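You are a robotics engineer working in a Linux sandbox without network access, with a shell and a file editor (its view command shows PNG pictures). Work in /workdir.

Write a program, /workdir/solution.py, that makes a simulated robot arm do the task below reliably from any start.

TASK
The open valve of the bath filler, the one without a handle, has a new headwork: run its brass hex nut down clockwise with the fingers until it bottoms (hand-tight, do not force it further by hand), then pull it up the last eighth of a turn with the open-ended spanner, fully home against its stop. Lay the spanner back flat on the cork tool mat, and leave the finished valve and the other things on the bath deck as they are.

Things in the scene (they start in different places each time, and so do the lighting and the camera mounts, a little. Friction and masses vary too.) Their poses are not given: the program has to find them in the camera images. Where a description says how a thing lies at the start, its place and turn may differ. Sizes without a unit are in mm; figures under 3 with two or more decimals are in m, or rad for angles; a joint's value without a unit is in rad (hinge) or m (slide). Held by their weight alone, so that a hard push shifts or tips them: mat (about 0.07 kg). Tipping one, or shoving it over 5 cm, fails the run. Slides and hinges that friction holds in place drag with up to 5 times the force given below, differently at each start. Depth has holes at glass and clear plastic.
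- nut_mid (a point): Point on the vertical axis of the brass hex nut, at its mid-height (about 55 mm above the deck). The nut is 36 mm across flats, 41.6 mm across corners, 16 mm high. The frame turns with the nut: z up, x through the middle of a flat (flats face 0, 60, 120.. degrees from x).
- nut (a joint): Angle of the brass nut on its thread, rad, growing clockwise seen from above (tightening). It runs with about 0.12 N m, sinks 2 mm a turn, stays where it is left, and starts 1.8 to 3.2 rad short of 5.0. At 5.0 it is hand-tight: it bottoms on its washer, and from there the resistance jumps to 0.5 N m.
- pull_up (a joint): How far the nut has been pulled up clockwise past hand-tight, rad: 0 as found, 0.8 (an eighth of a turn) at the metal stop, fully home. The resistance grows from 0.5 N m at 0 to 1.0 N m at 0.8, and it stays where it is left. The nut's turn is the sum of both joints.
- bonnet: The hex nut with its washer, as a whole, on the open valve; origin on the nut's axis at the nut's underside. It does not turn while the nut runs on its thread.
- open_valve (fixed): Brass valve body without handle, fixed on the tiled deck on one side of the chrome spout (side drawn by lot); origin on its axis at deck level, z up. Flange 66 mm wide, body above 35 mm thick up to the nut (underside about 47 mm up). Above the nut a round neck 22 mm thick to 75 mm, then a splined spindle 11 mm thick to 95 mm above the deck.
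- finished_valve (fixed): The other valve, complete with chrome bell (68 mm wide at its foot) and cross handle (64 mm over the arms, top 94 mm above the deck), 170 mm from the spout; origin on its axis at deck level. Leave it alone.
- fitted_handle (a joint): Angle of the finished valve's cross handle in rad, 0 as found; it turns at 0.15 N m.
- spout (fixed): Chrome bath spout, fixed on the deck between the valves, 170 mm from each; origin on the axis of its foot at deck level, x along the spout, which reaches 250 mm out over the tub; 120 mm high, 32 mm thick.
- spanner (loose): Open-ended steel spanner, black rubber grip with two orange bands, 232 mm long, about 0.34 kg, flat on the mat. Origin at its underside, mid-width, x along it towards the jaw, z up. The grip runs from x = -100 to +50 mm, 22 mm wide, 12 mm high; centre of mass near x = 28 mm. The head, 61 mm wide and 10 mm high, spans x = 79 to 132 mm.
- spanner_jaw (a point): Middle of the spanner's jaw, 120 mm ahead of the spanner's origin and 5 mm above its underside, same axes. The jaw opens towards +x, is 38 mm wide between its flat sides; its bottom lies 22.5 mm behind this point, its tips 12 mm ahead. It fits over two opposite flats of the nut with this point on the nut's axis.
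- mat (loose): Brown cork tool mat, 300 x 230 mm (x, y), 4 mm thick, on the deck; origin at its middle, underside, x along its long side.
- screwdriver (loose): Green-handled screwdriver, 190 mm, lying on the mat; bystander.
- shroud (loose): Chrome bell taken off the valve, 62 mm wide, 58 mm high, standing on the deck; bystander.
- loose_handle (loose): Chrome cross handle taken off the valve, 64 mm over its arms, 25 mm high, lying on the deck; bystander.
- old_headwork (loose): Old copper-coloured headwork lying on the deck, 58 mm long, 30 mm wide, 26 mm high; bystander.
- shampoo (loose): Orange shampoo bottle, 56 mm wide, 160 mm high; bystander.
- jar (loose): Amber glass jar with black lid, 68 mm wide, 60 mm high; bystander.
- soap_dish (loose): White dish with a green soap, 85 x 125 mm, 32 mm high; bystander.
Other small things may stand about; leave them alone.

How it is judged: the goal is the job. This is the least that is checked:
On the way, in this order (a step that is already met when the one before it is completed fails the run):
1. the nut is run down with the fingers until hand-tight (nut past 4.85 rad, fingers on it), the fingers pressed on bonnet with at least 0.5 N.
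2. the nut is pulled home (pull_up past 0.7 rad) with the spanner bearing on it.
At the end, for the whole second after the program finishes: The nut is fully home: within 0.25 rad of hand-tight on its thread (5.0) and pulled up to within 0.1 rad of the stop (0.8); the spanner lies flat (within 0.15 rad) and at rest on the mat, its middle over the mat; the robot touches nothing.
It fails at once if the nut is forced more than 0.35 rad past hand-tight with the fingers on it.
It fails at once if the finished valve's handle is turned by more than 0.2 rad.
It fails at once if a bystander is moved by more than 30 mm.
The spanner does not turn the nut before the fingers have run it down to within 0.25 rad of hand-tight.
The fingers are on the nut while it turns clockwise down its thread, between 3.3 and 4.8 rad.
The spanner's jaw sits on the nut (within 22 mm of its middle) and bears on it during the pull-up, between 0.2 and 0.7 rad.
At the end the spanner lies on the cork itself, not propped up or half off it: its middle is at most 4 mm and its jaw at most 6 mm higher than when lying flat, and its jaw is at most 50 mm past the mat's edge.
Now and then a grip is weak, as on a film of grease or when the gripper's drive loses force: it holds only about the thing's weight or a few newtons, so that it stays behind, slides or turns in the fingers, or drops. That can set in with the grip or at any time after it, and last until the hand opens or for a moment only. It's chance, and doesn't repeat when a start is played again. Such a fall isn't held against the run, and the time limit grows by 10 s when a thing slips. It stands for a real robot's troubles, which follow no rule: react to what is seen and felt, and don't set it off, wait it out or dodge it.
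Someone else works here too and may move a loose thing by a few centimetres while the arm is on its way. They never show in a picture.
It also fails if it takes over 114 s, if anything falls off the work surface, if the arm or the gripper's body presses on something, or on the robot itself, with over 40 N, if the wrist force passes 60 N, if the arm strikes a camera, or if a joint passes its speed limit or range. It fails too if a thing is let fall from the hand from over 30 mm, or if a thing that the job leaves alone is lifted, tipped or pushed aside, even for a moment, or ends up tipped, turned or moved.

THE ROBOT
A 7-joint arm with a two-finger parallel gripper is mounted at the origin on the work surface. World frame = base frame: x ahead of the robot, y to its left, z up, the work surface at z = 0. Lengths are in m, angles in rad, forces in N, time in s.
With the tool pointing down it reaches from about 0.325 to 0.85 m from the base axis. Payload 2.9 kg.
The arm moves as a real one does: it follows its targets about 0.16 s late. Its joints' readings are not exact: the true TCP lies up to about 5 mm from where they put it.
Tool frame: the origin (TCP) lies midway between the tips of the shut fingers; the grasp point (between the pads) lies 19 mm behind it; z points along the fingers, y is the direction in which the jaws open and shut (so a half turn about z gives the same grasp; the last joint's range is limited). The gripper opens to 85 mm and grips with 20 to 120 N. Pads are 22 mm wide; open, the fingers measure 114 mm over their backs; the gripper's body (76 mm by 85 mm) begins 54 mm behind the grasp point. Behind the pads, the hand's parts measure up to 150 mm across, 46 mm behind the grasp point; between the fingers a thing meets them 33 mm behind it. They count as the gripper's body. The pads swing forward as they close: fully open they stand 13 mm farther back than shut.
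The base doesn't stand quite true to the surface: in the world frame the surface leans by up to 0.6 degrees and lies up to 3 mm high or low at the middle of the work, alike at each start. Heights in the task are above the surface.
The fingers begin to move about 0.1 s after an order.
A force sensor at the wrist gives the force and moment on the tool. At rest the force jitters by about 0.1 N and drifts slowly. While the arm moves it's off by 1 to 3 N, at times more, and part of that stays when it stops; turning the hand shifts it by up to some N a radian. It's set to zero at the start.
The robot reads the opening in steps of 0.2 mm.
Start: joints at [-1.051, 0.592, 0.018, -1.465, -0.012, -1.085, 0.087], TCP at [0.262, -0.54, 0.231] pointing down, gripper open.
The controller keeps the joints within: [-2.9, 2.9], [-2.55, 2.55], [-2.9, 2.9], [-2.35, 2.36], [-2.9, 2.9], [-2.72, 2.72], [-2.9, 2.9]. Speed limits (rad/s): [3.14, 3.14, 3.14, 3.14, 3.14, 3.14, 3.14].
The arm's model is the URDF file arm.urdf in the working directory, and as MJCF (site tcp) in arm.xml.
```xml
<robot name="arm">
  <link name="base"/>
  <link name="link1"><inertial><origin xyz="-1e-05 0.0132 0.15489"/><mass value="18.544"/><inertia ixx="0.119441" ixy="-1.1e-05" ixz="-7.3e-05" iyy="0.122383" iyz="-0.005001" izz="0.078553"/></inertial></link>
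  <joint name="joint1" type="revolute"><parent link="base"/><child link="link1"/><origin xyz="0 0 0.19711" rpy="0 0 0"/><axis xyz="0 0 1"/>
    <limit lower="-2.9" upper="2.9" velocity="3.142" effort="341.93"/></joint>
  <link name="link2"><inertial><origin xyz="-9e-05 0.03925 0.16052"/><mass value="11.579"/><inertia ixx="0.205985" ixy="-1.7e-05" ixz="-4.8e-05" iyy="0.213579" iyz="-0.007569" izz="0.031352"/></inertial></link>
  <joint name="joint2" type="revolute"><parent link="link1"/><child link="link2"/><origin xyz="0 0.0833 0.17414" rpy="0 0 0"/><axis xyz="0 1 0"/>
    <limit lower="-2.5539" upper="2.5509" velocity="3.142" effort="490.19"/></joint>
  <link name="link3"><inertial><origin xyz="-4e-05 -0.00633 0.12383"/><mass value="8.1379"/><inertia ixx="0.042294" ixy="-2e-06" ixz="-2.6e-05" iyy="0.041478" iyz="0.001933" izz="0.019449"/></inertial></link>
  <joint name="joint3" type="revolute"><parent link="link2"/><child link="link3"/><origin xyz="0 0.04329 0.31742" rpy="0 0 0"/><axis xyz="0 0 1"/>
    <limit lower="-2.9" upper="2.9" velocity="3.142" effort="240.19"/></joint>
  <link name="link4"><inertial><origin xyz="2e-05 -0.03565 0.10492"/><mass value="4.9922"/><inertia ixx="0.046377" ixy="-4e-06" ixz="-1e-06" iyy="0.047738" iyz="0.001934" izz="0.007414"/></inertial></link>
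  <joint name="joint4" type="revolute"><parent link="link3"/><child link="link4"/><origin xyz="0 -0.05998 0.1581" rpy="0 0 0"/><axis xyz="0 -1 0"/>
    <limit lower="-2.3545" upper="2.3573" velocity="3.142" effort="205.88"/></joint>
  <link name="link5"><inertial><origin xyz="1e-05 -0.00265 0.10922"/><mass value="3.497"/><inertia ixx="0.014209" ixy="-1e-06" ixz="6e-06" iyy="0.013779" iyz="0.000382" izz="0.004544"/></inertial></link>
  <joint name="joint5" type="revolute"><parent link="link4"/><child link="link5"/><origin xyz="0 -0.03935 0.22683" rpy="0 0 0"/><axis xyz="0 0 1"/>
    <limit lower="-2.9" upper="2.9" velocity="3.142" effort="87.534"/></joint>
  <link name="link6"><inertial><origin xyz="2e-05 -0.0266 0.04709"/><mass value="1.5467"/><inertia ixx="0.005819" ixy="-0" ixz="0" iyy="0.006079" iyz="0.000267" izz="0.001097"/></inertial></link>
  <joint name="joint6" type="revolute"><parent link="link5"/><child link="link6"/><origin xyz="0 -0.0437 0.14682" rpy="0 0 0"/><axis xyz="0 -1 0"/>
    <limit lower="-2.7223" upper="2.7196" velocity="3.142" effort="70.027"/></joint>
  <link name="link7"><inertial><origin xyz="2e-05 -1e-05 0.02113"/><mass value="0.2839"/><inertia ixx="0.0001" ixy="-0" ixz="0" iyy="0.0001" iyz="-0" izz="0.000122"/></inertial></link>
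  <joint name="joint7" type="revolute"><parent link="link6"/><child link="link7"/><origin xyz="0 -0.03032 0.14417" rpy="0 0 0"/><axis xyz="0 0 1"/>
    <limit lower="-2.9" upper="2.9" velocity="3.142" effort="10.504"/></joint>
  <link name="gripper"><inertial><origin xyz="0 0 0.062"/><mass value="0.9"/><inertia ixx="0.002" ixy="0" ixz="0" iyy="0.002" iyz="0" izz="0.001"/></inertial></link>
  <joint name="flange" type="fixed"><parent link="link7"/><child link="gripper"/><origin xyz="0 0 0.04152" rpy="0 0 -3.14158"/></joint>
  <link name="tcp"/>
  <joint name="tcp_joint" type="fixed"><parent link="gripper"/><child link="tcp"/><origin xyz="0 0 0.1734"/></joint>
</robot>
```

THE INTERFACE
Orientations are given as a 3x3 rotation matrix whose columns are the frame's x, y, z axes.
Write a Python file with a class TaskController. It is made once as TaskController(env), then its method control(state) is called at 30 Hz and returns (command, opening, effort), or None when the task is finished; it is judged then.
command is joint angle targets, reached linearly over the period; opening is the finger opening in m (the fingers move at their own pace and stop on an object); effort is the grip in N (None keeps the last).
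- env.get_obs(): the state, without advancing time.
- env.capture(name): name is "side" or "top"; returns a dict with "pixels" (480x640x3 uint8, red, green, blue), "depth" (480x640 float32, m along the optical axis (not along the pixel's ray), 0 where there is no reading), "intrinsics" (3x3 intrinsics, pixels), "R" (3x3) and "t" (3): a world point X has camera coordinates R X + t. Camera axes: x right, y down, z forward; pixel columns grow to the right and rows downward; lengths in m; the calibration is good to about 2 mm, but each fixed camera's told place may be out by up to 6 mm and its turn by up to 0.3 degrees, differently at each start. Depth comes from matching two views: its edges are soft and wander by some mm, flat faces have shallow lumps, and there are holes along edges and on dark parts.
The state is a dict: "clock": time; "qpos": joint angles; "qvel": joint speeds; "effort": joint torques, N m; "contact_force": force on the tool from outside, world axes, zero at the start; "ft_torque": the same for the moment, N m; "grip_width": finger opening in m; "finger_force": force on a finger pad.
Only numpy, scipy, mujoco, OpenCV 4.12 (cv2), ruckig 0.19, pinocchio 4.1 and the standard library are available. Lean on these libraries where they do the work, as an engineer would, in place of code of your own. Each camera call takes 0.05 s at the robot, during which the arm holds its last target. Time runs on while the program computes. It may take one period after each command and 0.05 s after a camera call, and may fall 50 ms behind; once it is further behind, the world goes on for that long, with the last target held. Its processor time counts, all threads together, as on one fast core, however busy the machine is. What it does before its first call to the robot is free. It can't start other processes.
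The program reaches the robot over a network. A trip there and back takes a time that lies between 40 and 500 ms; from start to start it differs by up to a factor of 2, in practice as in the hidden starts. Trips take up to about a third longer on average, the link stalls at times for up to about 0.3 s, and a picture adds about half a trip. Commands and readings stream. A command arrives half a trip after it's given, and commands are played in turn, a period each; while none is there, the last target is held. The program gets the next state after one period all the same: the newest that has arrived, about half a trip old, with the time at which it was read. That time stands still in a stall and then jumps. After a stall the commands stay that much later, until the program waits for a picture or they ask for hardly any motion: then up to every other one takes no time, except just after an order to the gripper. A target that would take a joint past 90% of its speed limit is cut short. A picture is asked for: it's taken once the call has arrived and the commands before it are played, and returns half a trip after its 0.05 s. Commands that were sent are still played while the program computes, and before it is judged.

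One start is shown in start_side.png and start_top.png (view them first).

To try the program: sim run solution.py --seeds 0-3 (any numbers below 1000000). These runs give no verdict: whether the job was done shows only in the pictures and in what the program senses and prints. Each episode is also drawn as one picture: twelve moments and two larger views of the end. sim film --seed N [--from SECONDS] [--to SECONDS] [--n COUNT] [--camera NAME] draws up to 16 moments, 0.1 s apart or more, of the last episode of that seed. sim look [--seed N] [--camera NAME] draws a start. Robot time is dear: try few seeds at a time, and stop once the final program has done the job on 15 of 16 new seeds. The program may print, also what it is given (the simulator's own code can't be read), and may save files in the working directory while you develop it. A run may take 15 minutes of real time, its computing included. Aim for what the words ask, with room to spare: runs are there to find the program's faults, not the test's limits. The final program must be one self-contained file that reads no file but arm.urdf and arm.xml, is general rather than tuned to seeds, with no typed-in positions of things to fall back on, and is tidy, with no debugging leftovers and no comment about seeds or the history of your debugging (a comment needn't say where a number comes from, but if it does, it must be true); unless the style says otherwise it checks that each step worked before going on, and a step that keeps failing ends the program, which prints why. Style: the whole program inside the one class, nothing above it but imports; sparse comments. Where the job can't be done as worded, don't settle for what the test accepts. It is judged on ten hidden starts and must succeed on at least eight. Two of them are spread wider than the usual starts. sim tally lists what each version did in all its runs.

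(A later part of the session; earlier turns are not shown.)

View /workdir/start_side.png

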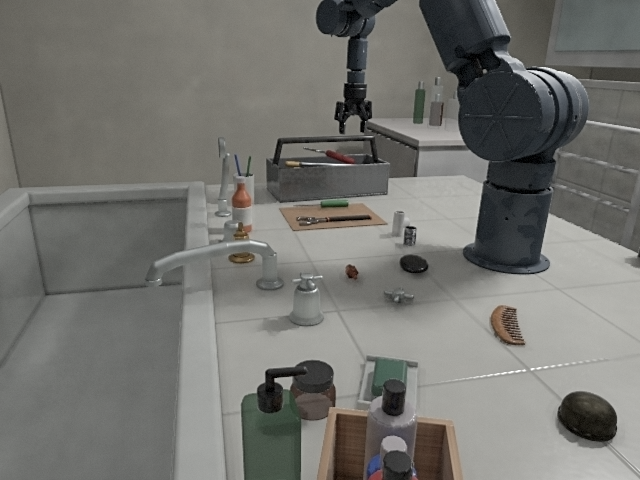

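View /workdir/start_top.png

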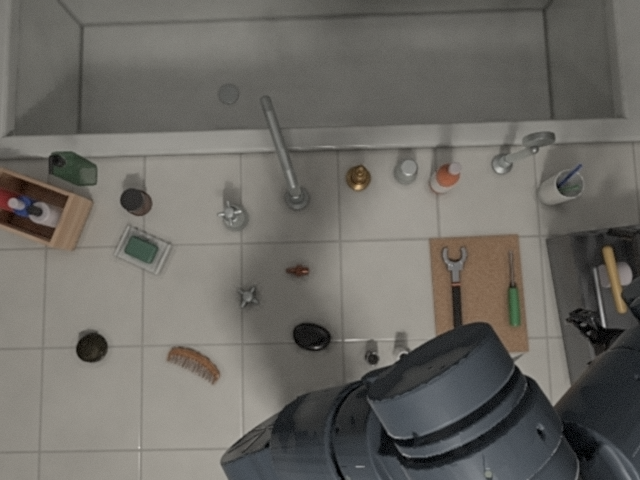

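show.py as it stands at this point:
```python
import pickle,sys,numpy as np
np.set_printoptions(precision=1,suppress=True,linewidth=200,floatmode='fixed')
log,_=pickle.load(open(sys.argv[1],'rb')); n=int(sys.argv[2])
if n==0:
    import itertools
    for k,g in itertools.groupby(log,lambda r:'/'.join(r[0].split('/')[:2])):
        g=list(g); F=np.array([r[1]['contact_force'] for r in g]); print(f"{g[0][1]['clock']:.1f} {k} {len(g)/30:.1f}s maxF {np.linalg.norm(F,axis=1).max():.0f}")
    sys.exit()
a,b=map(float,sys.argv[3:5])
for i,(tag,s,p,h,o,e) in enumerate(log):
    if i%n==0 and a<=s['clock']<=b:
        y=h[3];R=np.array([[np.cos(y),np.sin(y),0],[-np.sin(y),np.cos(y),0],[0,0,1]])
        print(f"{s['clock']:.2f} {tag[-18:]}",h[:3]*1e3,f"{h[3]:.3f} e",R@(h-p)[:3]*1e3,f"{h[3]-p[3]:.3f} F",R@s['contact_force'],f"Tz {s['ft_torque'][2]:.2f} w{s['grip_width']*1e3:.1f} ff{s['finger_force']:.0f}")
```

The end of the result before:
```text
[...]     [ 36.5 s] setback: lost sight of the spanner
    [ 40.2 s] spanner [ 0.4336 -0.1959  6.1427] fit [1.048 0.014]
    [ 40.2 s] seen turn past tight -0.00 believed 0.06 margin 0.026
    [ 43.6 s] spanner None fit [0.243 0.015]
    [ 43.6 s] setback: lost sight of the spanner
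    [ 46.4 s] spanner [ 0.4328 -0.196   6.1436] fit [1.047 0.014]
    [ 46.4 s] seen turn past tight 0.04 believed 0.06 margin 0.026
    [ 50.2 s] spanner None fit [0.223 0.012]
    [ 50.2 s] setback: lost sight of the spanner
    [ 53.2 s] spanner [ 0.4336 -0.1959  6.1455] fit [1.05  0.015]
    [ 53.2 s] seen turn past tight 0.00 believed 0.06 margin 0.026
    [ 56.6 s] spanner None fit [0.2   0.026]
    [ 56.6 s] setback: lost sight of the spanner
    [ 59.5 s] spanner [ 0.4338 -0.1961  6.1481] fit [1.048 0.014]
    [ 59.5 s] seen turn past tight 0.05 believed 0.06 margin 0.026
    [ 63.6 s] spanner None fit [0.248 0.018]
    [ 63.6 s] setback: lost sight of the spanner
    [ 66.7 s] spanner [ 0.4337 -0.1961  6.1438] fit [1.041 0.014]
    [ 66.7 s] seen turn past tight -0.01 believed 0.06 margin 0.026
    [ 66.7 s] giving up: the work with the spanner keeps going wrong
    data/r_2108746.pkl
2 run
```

```bash
cd /workdir; python show.py data/r_2112757.pkl 0 | head -30; python show.py data/r_2112757.pkl 5 5 30; python -c "
import pickle,cv2,numpy as np
cv2.imwrite('m.png',np.hstack([pickle.load(open(f'data/r_{n}.pkl','rb'))[1][1][1]['pixels'][...,::-1] for n in (2112757,2108746)]))"
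```

View /workdir/m.png

View /workdir/pics/film_11_0.png

```text
0.0 move 1.2s maxF 3
1.1 settle 0.1s maxF 1
1.2 run_down/travel 3.2s maxF 7
4.8 run_down/move 1.0s maxF 7
5.8 run_down/settle 0.3s maxF 6
6.1 run_down/clamp_nut 2.3s maxF 22
8.4 run_down/release 0.4s maxF 15
8.8 run_down/move 1.2s maxF 7
10.0 run_down/settle 0.3s maxF 7
10.3 run_down/clamp_nut 2.0s maxF 16
12.3 run_down/turn_nut 10.6s maxF 17
22.9 run_down/settle 1.0s maxF 17
23.9 run_down/release 0.4s maxF 17
24.3 gauge_height/move 0.6s maxF 1
25.0 gauge_height/settle 0.4s maxF 2
25.3 gauge_height 0.7s maxF 2
26.0 gauge_height/move 0.6s maxF 1
26.6 gauge_height/creep 3.0s maxF 3
29.6 pick_up/travel 2.9s maxF 12
32.4 inspect/inspect 2.5s maxF 3
35.2 pick_up/travel 2.4s maxF 4
38.5 inspect/inspect 2.3s maxF 4
41.1 pick_up/travel 3.7s maxF 4
45.7 inspect/inspect 2.9s maxF 4
48.9 pick_up/travel 3.8s maxF 5
53.6 inspect/inspect 3.2s maxF 4
57.1 pick_up/travel 2.9s maxF 4
61.0 inspect/inspect 2.5s maxF 4
63.9 pick_up/travel 2.7s maxF 8
67.5 inspect/inspect 2.3s maxF 3
5.00 run_down/move [596.7 -62.1 114.8] 1.183 e [-1.0  0.2 13.1] 0.000 F [-5.8  1.3  0.3] Tz 0.05 w70.1 ff0
5.17 run_down/move [598.3 -61.1 114.3] 1.183 e [ 0.5 -0.9 26.0] 0.001 F [-6.3  1.5  0.6] Tz 0.07 w70.1 ff0
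5.34 run_down/move [598.6 -60.8 104.3] 1.183 e [ 0.9 -1.0 29.3] 0.001 F [-5.8  1.2  0.7] Tz 0.05 w70.1 ff0
5.52 run_down/move [597.1 -60.9  87.9] 1.183 e [ 0.2  0.3 26.2] 0.001 F [-6.4  1.5  0.9] Tz 0.07 w70.1 ff0
5.67 run_down/move [597.3 -60.8  75.3] 1.183 e [ 0.4  0.2 24.0] 0.001 F [-5.6  0.8  0.8] Tz 0.04 w70.1 ff0
5.83 run_down/settle [597.5 -60.8  63.0] 1.183 e [ 0.5  0.0 12.1] 0.001 F [-6.0  0.9  0.3] Tz 0.05 w70.1 ff0
6.01 run_down/settle [596.5 -60.7  51.5] 1.183 e [0.2 0.9 0.6] 0.001 F [-5.6  1.4  0.0] Tz 0.05 w70.1 ff0
6.17 run_down/clamp_nut [597.3 -60.8  50.7] 1.183 e [ 0.4  0.2 -0.2] 0.001 F [-5.8  1.1  0.8] Tz 0.04 w70.1 ff0
6.34 run_down/clamp_nut [597.3 -60.8  50.6] 1.183 e [ 0.4  0.1 -0.3] 0.001 F [-5.8  1.1  0.4] Tz 0.07 w70.1 ff0
6.51 run_down/clamp_nut [597.3 -60.8  50.6] 1.183 e [ 0.4  0.1 -0.3] 0.001 F [-6.0  1.4  0.4] Tz 0.07 w66.3 ff0
6.67 run_down/clamp_nut [597.3 -60.8  50.5] 1.183 e [ 0.4  0.2 -0.3] 0.001 F [-5.8  1.3  0.5] Tz 0.06 w62.2 ff0
6.83 run_down/clamp_nut [597.3 -60.8  50.5] 1.183 e [ 0.4  0.2 -0.4] 0.001 F [-5.7  1.1  0.5] Tz 0.05 w58.4 ff0
7.01 run_down/clamp_nut [597.3 -60.8  50.5] 1.183 e [ 0.4  0.2 -0.4] 0.001 F [-5.9  1.2  0.5] Tz 0.06 w53.8 ff0
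7.17 run_down/clamp_nut [597.3 -60.8  50.5] 1.183 e [ 0.4  0.2 -0.4] 0.001 F [-5.7  1.5  0.2] Tz 0.06 w49.8 ff0
7.34 run_down/clamp_nut [596.8 -60.7  50.5] 1.182 e [ 0.3  0.6 -0.4] 0.000 F [-5.4  3.4  3.3] Tz 0.01 w45.6 ff2
7.51 own/clamp_nut/move [595.1 -60.1  50.1] 1.182 e [ 0.2 -0.5 -0.8] -0.000 F [-3.9 11.0  9.9] Tz -0.06 w41.5 ff5
7.67 own/clamp_nut/move [593.7 -59.7  49.9] 1.182 e [ 0.0 -1.5 -1.0] -0.000 F [-3.0 16.3 14.7] Tz -0.11 w38.6 ff8
7.85 run_down/clamp_nut [592.6 -60.6  48.1] 1.181 e [-1.2 -0.8 -2.8] -0.001 F [-5.8  0.9  0.4] Tz 0.06 w38.3 ff0
8.01 run_down/clamp_nut [590.7 -60.5  47.0] 1.180 e [-1.9  1.0 -3.9] -0.002 F [-5.9 -1.0 -1.3] Tz 0.05 w38.3 ff1
8.18 run_down/clamp_nut [592.1 -59.6  49.5] 1.181 e [-0.5  0.1 -1.3] -0.001 F [-6.8 -1.5 -2.5] Tz 0.01 w36.4 ff3
8.35 run_down/clamp_nut [592.1 -59.6  50.0] 1.181 e [-0.5  0.1 -0.9] -0.001 F [-9.0 -3.0 -9.8] Tz -0.05 w35.5 ff28
8.51 run_down/release [592.1 -59.6  50.0] 1.181 e [-0.4  0.1 -0.9] -0.001 F [ -9.1  -3.2 -11.0] Tz -0.04 w35.5 ff27
8.68 run_down/release [592.0 -59.5  50.0] 1.182 e [-0.4  0.2 -0.9] -0.000 F [-6.9 -2.0 -2.4] Tz 0.04 w36.9 ff1
8.84 run_down/move [592.1 -59.2  50.7] 1.182 e [-0.1  0.2 -0.2] -0.004 F [-6.2  1.8 -0.0] Tz 0.05 w59.7 ff0
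9.00 run_down/move [592.6 -58.9  51.1] 1.182 e [ 0.4 -0.2  0.3] -0.074 F [-5.9  1.3  0.2] Tz 0.05 w70.1 ff0
9.16 run_down/move [592.6 -58.9  51.2] 1.186 e [ 0.5 -0.2  0.3] -0.250 F [-5.5  1.2  0.3] Tz 0.04 w70.1 ff0
9.33 run_down/move [592.7 -58.9  51.2] 1.255 e [ 0.6 -0.3  0.3] -0.454 F [-5.6  1.2  0.0] Tz 0.06 w70.1 ff0
9.45 run_down/move [592.6 -59.2  51.2] 1.361 e [ 0.4 -0.4  0.4] -0.620 F [-6.0  1.7  0.6] Tz 0.07 w70.1 ff0
9.68 run_down/move [592.6 -59.1  51.2] 1.678 e [ 0.4 -0.6  0.3] -0.480 F [-6.3  2.6  0.8] Tz 0.06 w70.1 ff0
9.83 run_down/move [592.6 -59.1  51.2] 1.909 e [ 0.2 -0.7  0.3] -0.316 F [-5.4  3.5  0.6] Tz 0.05 w70.1 ff0
10.02 run_down/settle [592.6 -59.1  51.2] 2.118 e [ 0.1 -0.7  0.3] -0.111 F [-4.6  4.2 -0.0] Tz 0.06 w70.1 ff0
10.16 run_down/settle [592.6 -59.1  51.2] 2.198 e [ 0.1 -0.8  0.3] -0.031 F [-4.6  4.1  0.1] Tz 0.05 w70.1 ff0
10.34 run_down/clamp_nut [591.5 -59.0  50.7] 2.226 e [ 0.8  0.1 -0.2] -0.004 F [-4.9  4.4  0.1] Tz 0.05 w70.1 ff0
10.50 run_down/clamp_nut [591.5 -59.0  50.8] 2.229 e [ 0.8  0.1 -0.1] -0.000 F [-4.8  4.2  0.5] Tz 0.05 w70.1 ff0
10.68 run_down/clamp_nut [591.5 -59.0  50.8] 2.230 e [ 0.8  0.1 -0.1] 0.000 F [-4.8  4.1  0.5] Tz 0.05 w66.0 ff0
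10.83 run_down/clamp_nut [591.6 -59.0  50.8] 2.230 e [ 0.7  0.1 -0.1] 0.001 F [-4.9  4.4  0.3] Tz 0.06 w62.2 ff0
11.01 run_down/clamp_nut [591.6 -59.0  50.8] 2.230 e [ 0.7  0.1 -0.1] 0.001 F [-4.8  4.3  0.4] Tz 0.06 w57.8 ff0
11.18 run_down/clamp_nut [591.6 -59.0  50.8] 2.230 e [ 0.7  0.0 -0.1] 0.001 F [-4.4  4.9  0.3] Tz 0.07 w53.6 ff0
11.32 run_down/clamp_nut [592.4 -59.0  50.8] 2.230 e [ 0.2 -0.6 -0.1] 0.001 F [-4.7  4.7  0.2] Tz 0.07 w50.2 ff0
11.49 run_down/clamp_nut [592.4 -59.0  50.8] 2.230 e [ 0.2 -0.6 -0.1] 0.001 F [-4.7  4.5  0.4] Tz 0.08 w45.9 ff0
11.68 run_down/clamp_nut [592.2 -60.0  51.0] 2.229 e [-0.4  0.2  0.1] -0.000 F [-5.5  5.6  1.2] Tz 0.05 w41.1 ff1
11.84 own/clamp_nut/move [590.9 -61.1  51.1] 2.227 e [-0.6  0.4  0.2] -0.002 F [-3.8 11.6  6.3] Tz -0.05 w37.2 ff4
12.01 own/clamp_nut/move [590.6 -61.5  51.2] 2.227 e [-0.6 -0.3  0.3] -0.003 F [-1.7 12.5 10.0] Tz -0.06 w35.5 ff26
12.18 run_down/clamp_nut [590.6 -61.5  51.2] 2.228 e [-0.6 -0.3  0.4] -0.001 F [-1.7 12.6  9.6] Tz -0.08 w35.5 ff26
12.32 run_down/turn_nut [590.5 -61.5  51.2] 2.229 e [ 0.9 -0.0  0.4] 0.012 F [-4.6  9.8  9.6] Tz -0.09 w35.5 ff25
12.51 run_down/turn_nut [590.5 -61.5  51.4] 2.229 e [ 0.8 -0.0  0.5] 0.112 F [-4.1 10.4  6.1] Tz -0.08 w35.5 ff25
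12.68 run_down/turn_nut [590.5 -61.5  51.3] 2.217 e [ 0.8 -0.0  0.6] 0.250 F [-4.5 10.8  6.2] Tz 0.17 w35.5 ff24
12.84 run_down/turn_nut [590.5 -61.4  51.3] 2.125 e [ 0.8 -0.0  0.6] 0.307 F [-5.1 10.2  5.9] Tz 0.17 w35.5 ff24
13.01 run_down/turn_nut [590.7 -61.4  51.3] 1.985 e [ 0.9 -0.0  0.6] 0.318 F [-7.1  8.8  5.1] Tz 0.18 w35.5 ff24
13.17 run_down/turn_nut [590.8 -61.3  51.3] 1.844 e [ 0.9 -0.0  0.7] 0.327 F [-7.4  7.6  4.5] Tz 0.18 w35.5 ff24
13.34 run_down/turn_nut [590.9 -61.3  51.3] 1.687 e [ 0.9 -0.0  0.7] 0.320 F [-8.5  5.6  3.2] Tz 0.18 w35.5 ff24
13.51 run_down/turn_nut [591.0 -61.2  51.3] 1.537 e [ 0.9 -0.0  0.7] 0.320 F [-8.7  4.1  2.0] Tz 0.18 w35.5 ff24
13.68 run_down/turn_nut [591.2 -61.2  51.3] 1.387 e [ 0.9 -0.0  0.8] 0.320 F [-9.2  2.0  1.2] Tz 0.20 w35.5 ff24
13.83 run_down/turn_nut [591.3 -61.3  51.3] 1.244 e [ 0.9 -0.0  0.8] 0.327 F [-9.9  0.7 -0.0] Tz 0.17 w35.5 ff24
13.98 run_down/turn_nut [591.4 -61.3  51.3] 1.109 e [1.0 0.0 0.8] 0.342 F [-9.3 -1.2 -0.3] Tz 0.19 w35.5 ff25
14.17 run_down/turn_nut [591.5 -61.4  51.3] 0.944 e [1.0 0.0 0.9] 0.267 F [-8.1 -3.3 -1.9] Tz 0.19 w35.5 ff25
14.34 run_down/turn_nut [591.6 -61.4  51.2] 0.792 e [1.0 0.1 0.9] 0.148 F [-7.5 -5.4 -3.4] Tz 0.19 w35.3 ff25
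14.51 run_down/turn_nut [591.7 -61.5  51.3] 0.701 e [1.0 0.1 0.9] 0.090 F [-6.5 -6.3 -3.7] Tz 0.17 w35.3 ff25
14.67 run_down/turn_nut [591.7 -61.5  51.2] 0.658 e [1.0 0.1 0.9] 0.081 F [-6.3 -7.0 -4.4] Tz 0.17 w35.3 ff25
14.82 run_down/turn_nut [591.7 -61.5  51.2] 0.627 e [1.0 0.1 0.9] 0.083 F [-6.0 -7.1 -4.7] Tz 0.18 w35.3 ff25
15.00 run_down/turn_nut [591.8 -61.5  51.3] 0.590 e [1.0 0.1 0.9] 0.079 F [-5.8 -7.6 -5.2] Tz 0.15 w35.3 ff25
15.18 run_down/turn_nut [591.8 -61.6  51.3] 0.555 e [1.0 0.1 0.9] 0.078 F [-5.2 -7.8 -5.1] Tz 0.16 w35.3 ff25
15.34 run_down/turn_nut [591.8 -61.6  51.2] 0.522 e [1.0 0.1 0.9] 0.078 F [-5.1 -8.2 -5.7] Tz 0.17 w35.3 ff25
15.51 run_down/turn_nut [591.8 -61.6  51.2] 0.488 e [1.0 0.1 0.9] 0.078 F [-4.6 -8.7 -5.8] Tz 0.16 w35.3 ff25
15.68 run_down/turn_nut [591.8 -61.7  51.2] 0.455 e [1.0 0.1 1.0] 0.078 F [-3.7 -9.1 -6.0] Tz 0.16 w35.3 ff25
15.84 run_down/turn_nut [591.8 -61.7  51.2] 0.422 e [1.0 0.1 1.0] 0.078 F [-3.5 -8.9 -6.4] Tz 0.16 w35.3 ff25
16.00 run_down/turn_nut [591.9 -61.7  51.2] 0.390 e [1.0 0.1 1.0] 0.079 F [-3.2 -9.3 -6.3] Tz 0.17 w35.3 ff25
16.18 run_down/turn_nut [591.9 -61.7  51.2] 0.355 e [1.0 0.1 1.0] 0.078 F [-4.1 -8.9 -5.8] Tz 0.16 w35.3 ff25
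16.34 run_down/turn_nut [591.9 -61.8  51.2] 0.321 e [1.0 0.1 0.9] 0.077 F [-4.7 -8.8 -5.2] Tz 0.14 w35.3 ff25
16.50 run_down/turn_nut [592.0 -61.8  51.2] 0.290 e [1.0 0.1 0.9] 0.079 F [-4.2 -8.8 -5.5] Tz 0.14 w35.3 ff25
16.67 run_down/turn_nut [592.0 -61.8  51.2] 0.262 e [1.0 0.1 0.9] 0.085 F [-4.0 -8.9 -5.4] Tz 0.16 w35.3 ff25
16.84 run_down/turn_nut [592.0 -61.8  51.2] 0.231 e [1.0 0.1 0.9] 0.087 F [-3.3 -9.3 -5.9] Tz 0.14 w35.3 ff25
17.02 run_down/turn_nut [592.0 -61.9  51.2] 0.196 e [1.0 0.1 1.0] 0.086 F [-3.1 -9.6 -5.9] Tz 0.16 w35.3 ff25
17.17 run_down/turn_nut [592.0 -61.9  51.2] 0.166 e [1.0 0.1 1.0] 0.089 F [-2.8 -9.8 -5.9] Tz 0.15 w35.3 ff25
17.34 run_down/turn_nut [592.0 -61.9  51.2] 0.131 e [1.0 0.1 1.0] 0.087 F [ -2.2 -10.1  -6.5] Tz 0.13 w35.3 ff25
17.51 run_down/turn_nut [592.0 -61.9  51.2] 0.098 e [1.0 0.1 1.0] 0.087 F [ -1.9 -10.4  -6.9] Tz 0.15 w35.3 ff25
17.68 run_down/turn_nut [592.0 -62.0  51.2] 0.065 e [1.0 0.1 1.0] 0.087 F [ -1.6 -10.2  -7.0] Tz 0.17 w35.3 ff25
17.84 run_down/turn_nut [592.0 -62.0  51.1] 0.031 e [1.0 0.1 1.0] 0.087 F [ -0.8 -10.2  -7.0] Tz 0.14 w35.3 ff25
18.01 run_down/turn_nut [592.0 -62.0  51.1] -0.002 e [1.0 0.1 1.0] 0.087 F [ -0.5 -10.6  -7.1] Tz 0.15 w35.3 ff25
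18.18 run_down/turn_nut [592.0 -62.1  51.1] -0.037 e [1.0 0.1 1.0] 0.086 F [  0.1 -11.0  -7.7] Tz 0.16 w35.3 ff25
18.33 run_down/turn_nut [592.0 -62.1  51.1] -0.067 e [1.0 0.1 1.0] 0.089 F [  0.8 -11.1  -7.5] Tz 0.14 w35.3 ff25
18.51 run_down/turn_nut [592.0 -62.1  51.1] -0.102 e [1.0 0.1 1.0] 0.087 F [  1.0 -10.8  -7.7] Tz 0.14 w35.3 ff25
18.67 run_down/turn_nut [592.0 -62.2  51.1] -0.134 e [1.0 0.1 1.0] 0.089 F [  1.4 -11.1  -8.2] Tz 0.14 w35.3 ff25
18.83 run_down/turn_nut [592.0 -62.2  51.1] -0.167 e [1.0 0.1 1.0] 0.089 F [  1.8 -10.7  -8.1] Tz 0.14 w35.3 ff25
19.01 run_down/turn_nut [592.0 -62.2  51.1] -0.202 e [1.0 0.1 1.1] 0.087 F [  2.5 -11.3  -8.7] Tz 0.13 w35.3 ff26
19.18 run_down/turn_nut [592.0 -62.3  51.1] -0.237 e [1.0 0.1 1.1] 0.086 F [  2.9 -11.3  -8.3] Tz 0.14 w35.3 ff26
19.34 run_down/turn_nut [592.0 -62.3  51.1] -0.269 e [1.0 0.1 1.1] 0.087 F [  3.5 -11.1  -9.2] Tz 0.13 w35.3 ff26
19.50 run_down/turn_nut [592.0 -62.3  51.1] -0.301 e [1.0 0.2 1.1] 0.089 F [  4.0 -11.0  -8.8] Tz 0.14 w35.3 ff26
19.68 run_down/turn_nut [592.0 -62.3  51.1] -0.336 e [1.0 0.2 1.1] 0.087 F [  4.6 -11.0  -9.3] Tz 0.13 w35.3 ff26
19.83 run_down/turn_nut [592.0 -62.4  51.1] -0.367 e [1.0 0.2 1.1] 0.089 F [  5.0 -11.0  -9.4] Tz 0.14 w35.3 ff26
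20.01 run_down/turn_nut [591.9 -62.4  51.1] -0.402 e [1.0 0.2 1.1] 0.087 F [  5.5 -10.7  -9.6] Tz 0.13 w35.3 ff26
20.15 run_down/turn_nut [591.9 -62.5  51.1] -0.430 e [1.0 0.1 1.1] 0.093 F [ 5.5 -9.8 -9.5] Tz 0.15 w35.3 ff26
20.34 run_down/turn_nut [591.9 -62.5  51.1] -0.468 e [1.0 0.1 1.1] 0.088 F [ 5.9 -9.6 -9.5] Tz 0.14 w35.3 ff26
20.51 run_down/turn_nut [591.9 -62.5  51.1] -0.501 e [1.0 0.1 1.1] 0.088 F [  6.1  -9.3 -10.0] Tz 0.13 w35.3 ff26
20.66 run_down/turn_nut [591.9 -62.5  51.1] -0.531 e [1.0 0.1 1.1] 0.091 F [  6.6  -9.2 -10.3] Tz 0.13 w35.3 ff26
20.84 run_down/turn_nut [591.9 -62.6  51.1] -0.568 e [1.0 0.1 1.1] 0.088 F [  7.1  -9.1 -10.0] Tz 0.14 w35.3 ff26
21.01 run_down/turn_nut [591.9 -62.6  51.1] -0.601 e [1.0 0.1 1.1] 0.088 F [  7.1  -8.9 -10.3] Tz 0.12 w35.3 ff26
21.18 run_down/turn_nut [591.8 -62.6  51.1] -0.635 e [1.0 0.1 1.1] 0.088 F [  7.8  -8.8 -10.2] Tz 0.11 w35.3 ff26
21.34 run_down/turn_nut [591.8 -62.7  51.1] -0.668 e [1.0 0.1 1.1] 0.088 F [  8.3  -8.5 -10.4] Tz 0.12 w35.3 ff26
21.51 run_down/turn_nut [591.8 -62.7  51.0] -0.701 e [1.0 0.1 1.1] 0.088 F [  8.3  -8.2 -10.7] Tz 0.11 w35.3 ff26
21.68 run_down/turn_nut [591.8 -62.7  51.0] -0.736 e [1.0 0.1 1.1] 0.086 F [  8.9  -7.7 -10.9] Tz 0.12 w35.3 ff26
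21.82 run_down/turn_nut [591.8 -62.7  51.0] -0.765 e [1.0 0.1 1.1] 0.091 F [  9.6  -7.5 -10.9] Tz 0.10 w35.3 ff26
22.01 run_down/turn_nut [591.7 -62.8  51.0] -0.801 e [0.9 0.1 1.1] 0.088 F [  9.6  -7.3 -10.8] Tz 0.11 w35.3 ff26
22.15 run_down/turn_nut [591.7 -62.8  51.0] -0.830 e [0.9 0.1 1.2] 0.093 F [  9.8  -7.3 -11.3] Tz 0.13 w35.3 ff26
22.15 run_down/turn_nut [591.7 -62.8  51.0] -0.830 e [0.9 0.1 1.2] 0.106 F [  9.8  -7.3 -11.3] Tz 0.13 w35.3 ff26
22.51 run_down/turn_nut [591.7 -62.8  51.0] -0.891 e [0.9 0.1 1.2] 0.079 F [ 10.5  -6.6 -11.0] Tz 0.12 w35.3 ff26
22.68 run_down/turn_nut [591.7 -62.8  51.0] -0.915 e [0.9 0.1 1.2] 0.088 F [ 11.2  -6.7 -11.4] Tz 0.11 w35.3 ff26
22.84 run_down/turn_nut [591.6 -62.8  51.0] -0.943 e [0.9 0.1 1.2] 0.093 F [ 11.2  -5.9 -11.4] Tz 0.12 w35.3 ff26
23.00 run_down/settle [591.6 -62.9  51.0] -0.969 e [0.9 0.1 1.2] 0.080 F [ 11.5  -6.3 -11.3] Tz 0.51 w35.3 ff26
23.18 run_down/settle [591.6 -62.9  51.0] -1.004 e [0.9 0.1 1.2] 0.045 F [ 11.5  -6.0 -11.3] Tz 0.51 w35.3 ff26
23.34 run_down/settle [591.6 -62.9  51.0] -1.030 e [0.9 0.1 1.2] 0.020 F [ 12.0  -5.4 -11.3] Tz 0.53 w35.3 ff26
23.51 run_down/settle [591.6 -62.9  51.0] -1.036 e [0.9 0.1 1.2] 0.014 F [ 12.0  -5.4 -11.1] Tz 0.53 w35.3 ff26
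23.68 run_down/settle [591.6 -62.9  51.0] -1.036 e [0.9 0.1 1.2] 0.013 F [ 12.1  -5.6 -11.1] Tz 0.55 w35.3 ff26
23.81 run_down/settle [591.6 -62.9  51.0] -1.037 e [0.9 0.1 1.2] 0.013 F [ 11.9  -5.5 -11.1] Tz 0.52 w35.3 ff26
24.01 run_down/release [591.6 -62.9  51.0] -1.037 e [0.9 0.1 1.2] 0.013 F [ 12.0  -5.7 -11.0] Tz 0.55 w35.3 ff26
24.06 run_down/release [591.6 -62.9  51.0] -1.037 e [0.9 0.1 1.2] 0.013 F [ 12.1  -5.5 -11.2] Tz 0.55 w35.3 ff26
24.34 gauge_height/move [592.1 -60.6  51.3] -1.042 e [-0.8  1.7  1.4] 0.008 F [-0.0 -0.5  0.9] Tz 0.01 w54.7 ff0
24.51 gauge_height/move [592.2 -61.3  51.4] -1.044 e [-0.2  1.4 -8.9] 0.005 F [-0.1 -0.2  0.7] Tz 0.00 w60.0 ff0
24.67 gauge_height/move [591.9 -62.9  51.4] -1.048 e [  1.2   0.4 -38.7] 0.002 F [-0.4 -0.1  0.5] Tz -0.00 w60.0 ff0
24.83 gauge_height/move [591.8 -63.7  51.3] -1.049 e [  1.8  -0.1 -56.7] 0.000 F [-0.4 -0.1  0.5] Tz -0.01 w60.0 ff0
25.01 auge_height/settle [590.3 -63.6  52.2] -1.050 e [  1.0  -1.5 -56.6] -0.000 F [ 0.4  0.2 -1.2] Tz -0.01 w60.0 ff0
25.17 auge_height/settle [586.5 -64.3  76.0] -1.050 e [ -0.3  -5.0 -32.8] -0.001 F [ 0.1 -0.5  0.0] Tz -0.01 w60.0 ff0
25.32 gauge_height [591.4 -64.4 104.2] -1.052 e [ 2.2 -0.8 -4.7] -0.003 F [-0.2 -0.5  1.7] Tz 0.01 w60.0 ff0
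25.50 gauge_height [590.8 -62.3 108.6] -1.050 e [ 0.2 -0.3 -0.2] -0.001 F [-0.3  0.1 -0.1] Tz -0.00 w60.0 ff0
25.68 gauge_height [590.2 -62.2 108.7] -1.050 e [-0.3 -0.8 -0.2] -0.001 F [-0.2 -0.3  0.1] Tz 0.02 w50.5 ff0
25.82 gauge_height [591.6 -62.3 109.6] -1.049 e [0.5 0.4 0.7] 0.000 F [-0.1 -0.2  0.4] Tz 0.01 w28.1 ff0
26.01 gauge_height/move [591.6 -62.3 109.5] -1.049 e [0.5 0.4 0.7] 0.000 F [ 0.0 -0.3  0.5] Tz 0.00 w0.9 ff0
26.18 gauge_height/move [591.6 -62.0 109.5] -1.050 e [0.2 0.5 2.9] -0.001 F [-0.2 -0.1  0.3] Tz -0.00 w0.0 ff0
26.34 gauge_height/move [591.5 -61.9 109.5] -1.050 e [0.2 0.5 5.4] -0.001 F [ 0.2 -0.3  0.3] Tz -0.02 w0.0 ff0
26.51 gauge_height/move [591.5 -61.9 109.4] -1.050 e [0.2 0.5 7.5] -0.001 F [ 0.1 -0.2  0.4] Tz -0.01 w0.0 ff0
26.68 gauge_height/creep [590.4 -61.9 107.0] -1.050 e [-0.5 -0.4  5.5] -0.001 F [-0.4 -0.2  0.4] Tz 0.01 w0.0 ff0
26.84 gauge_height/creep [592.0 -61.8 103.3] -1.050 e [0.2 0.9 2.3] -0.001 F [-0.2 -0.5  0.4] Tz -0.01 w0.0 ff0
26.92 gauge_height/creep [592.3 -61.8 102.8] -1.050 e [0.5 1.2 2.3] -0.001 F [-0.1 -0.2  0.4] Tz -0.00 w0.0 ff0
27.17 gauge_height/creep [592.0 -61.8 101.7] -1.050 e [0.2 1.0 1.5] -0.001 F [-0.1 -0.4  0.4] Tz 0.01 w0.0 ff0
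27.34 gauge_height/creep [591.3 -61.7 101.0] -1.050 e [-0.1  0.4  1.3] -0.001 F [-0.1  0.1  0.6] Tz 0.01 w0.0 ff0
27.51 gauge_height/creep [591.1 -61.7 100.3] -1.050 e [-0.2  0.2  1.1] -0.001 F [-0.2  0.4  0.7] Tz -0.02 w0.0 ff0
27.68 gauge_height/creep [591.0 -61.7  99.7] -1.050 e [-0.3  0.1  0.9] -0.001 F [-0.3 -0.1  0.5] Tz -0.01 w0.0 ff0
27.82 gauge_height/creep [591.0 -61.7  99.3] -1.050 e [-0.3  0.1  1.0] -0.001 F [-0.1 -0.3  0.5] Tz 0.02 w0.0 ff0
28.01 gauge_height/creep [591.0 -61.7  98.7] -1.050 e [-0.3  0.1  0.9] -0.001 F [ 0.1 -0.3  0.5] Tz -0.00 w0.0 ff0
28.17 gauge_height/creep [591.1 -62.2  98.3] -1.049 e [ 0.1 -0.0  1.1] 0.000 F [-0.1  0.1  0.7] Tz 0.00 w0.0 ff0
28.34 gauge_height/creep [591.0 -62.1  97.8] -1.049 e [ 0.1 -0.0  1.0] 0.000 F [-0.3 -0.1  0.7] Tz -0.00 w0.0 ff0
28.42 gauge_height/creep [591.0 -62.1  97.6] -1.049 e [ 0.1 -0.0  1.3] 0.000 F [-0.4 -0.3  0.8] Tz 0.00 w0.0 ff0
28.68 gauge_height/creep [591.0 -62.1  96.8] -1.049 e [ 0.0 -0.0  0.6] 0.000 F [-0.0 -0.0  0.6] Tz 0.01 w0.0 ff0
28.83 gauge_height/creep [591.0 -62.1  96.7] -1.049 e [ 0.1 -0.0  1.1] 0.000 F [-0.1  0.0  0.4] Tz -0.01 w0.0 ff0
29.01 gauge_height/creep [591.4 -62.1  96.7] -1.049 e [0.2 0.3 1.6] 0.000 F [-0.2  0.2  0.5] Tz 0.00 w0.0 ff0
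29.18 gauge_height/creep [591.3 -62.1  95.7] -1.049 e [0.1 0.2 1.0] 0.000 F [ 0.1 -0.2  0.4] Tz -0.00 w0.0 ff0
29.34 gauge_height/creep [591.2 -62.1  94.9] -1.049 e [0.1 0.1 0.8] 0.000 F [-0.1  0.3  0.8] Tz 0.01 w0.0 ff0
29.51 gauge_height/creep [590.5 -62.1  94.5] -1.049 e [-0.2 -0.4  0.8] 0.000 F [-0.7 -0.6  2.5] Tz 0.02 w0.0 ff1
29.67 ick_up/travel/move [590.6 -62.1  94.5] -1.049 e [-0.2 -0.4 -5.2] 0.000 F [-2.1 -1.5  6.9] Tz -0.01 w0.0 ff3
29.84 ick_up/travel/move [591.2 -62.1  94.6] -1.050 e [  0.1   0.2 -25.1] -0.000 F [-1.0  0.5  8.1] Tz -0.01 w4.6 ff4
30.00 ick_up/travel/move [590.6 -62.2  93.8] -1.050 e [ -0.0  -0.4 -32.8] -0.001 F [ 0.9  1.0 -0.3] Tz 0.01 w28.2 ff0
```

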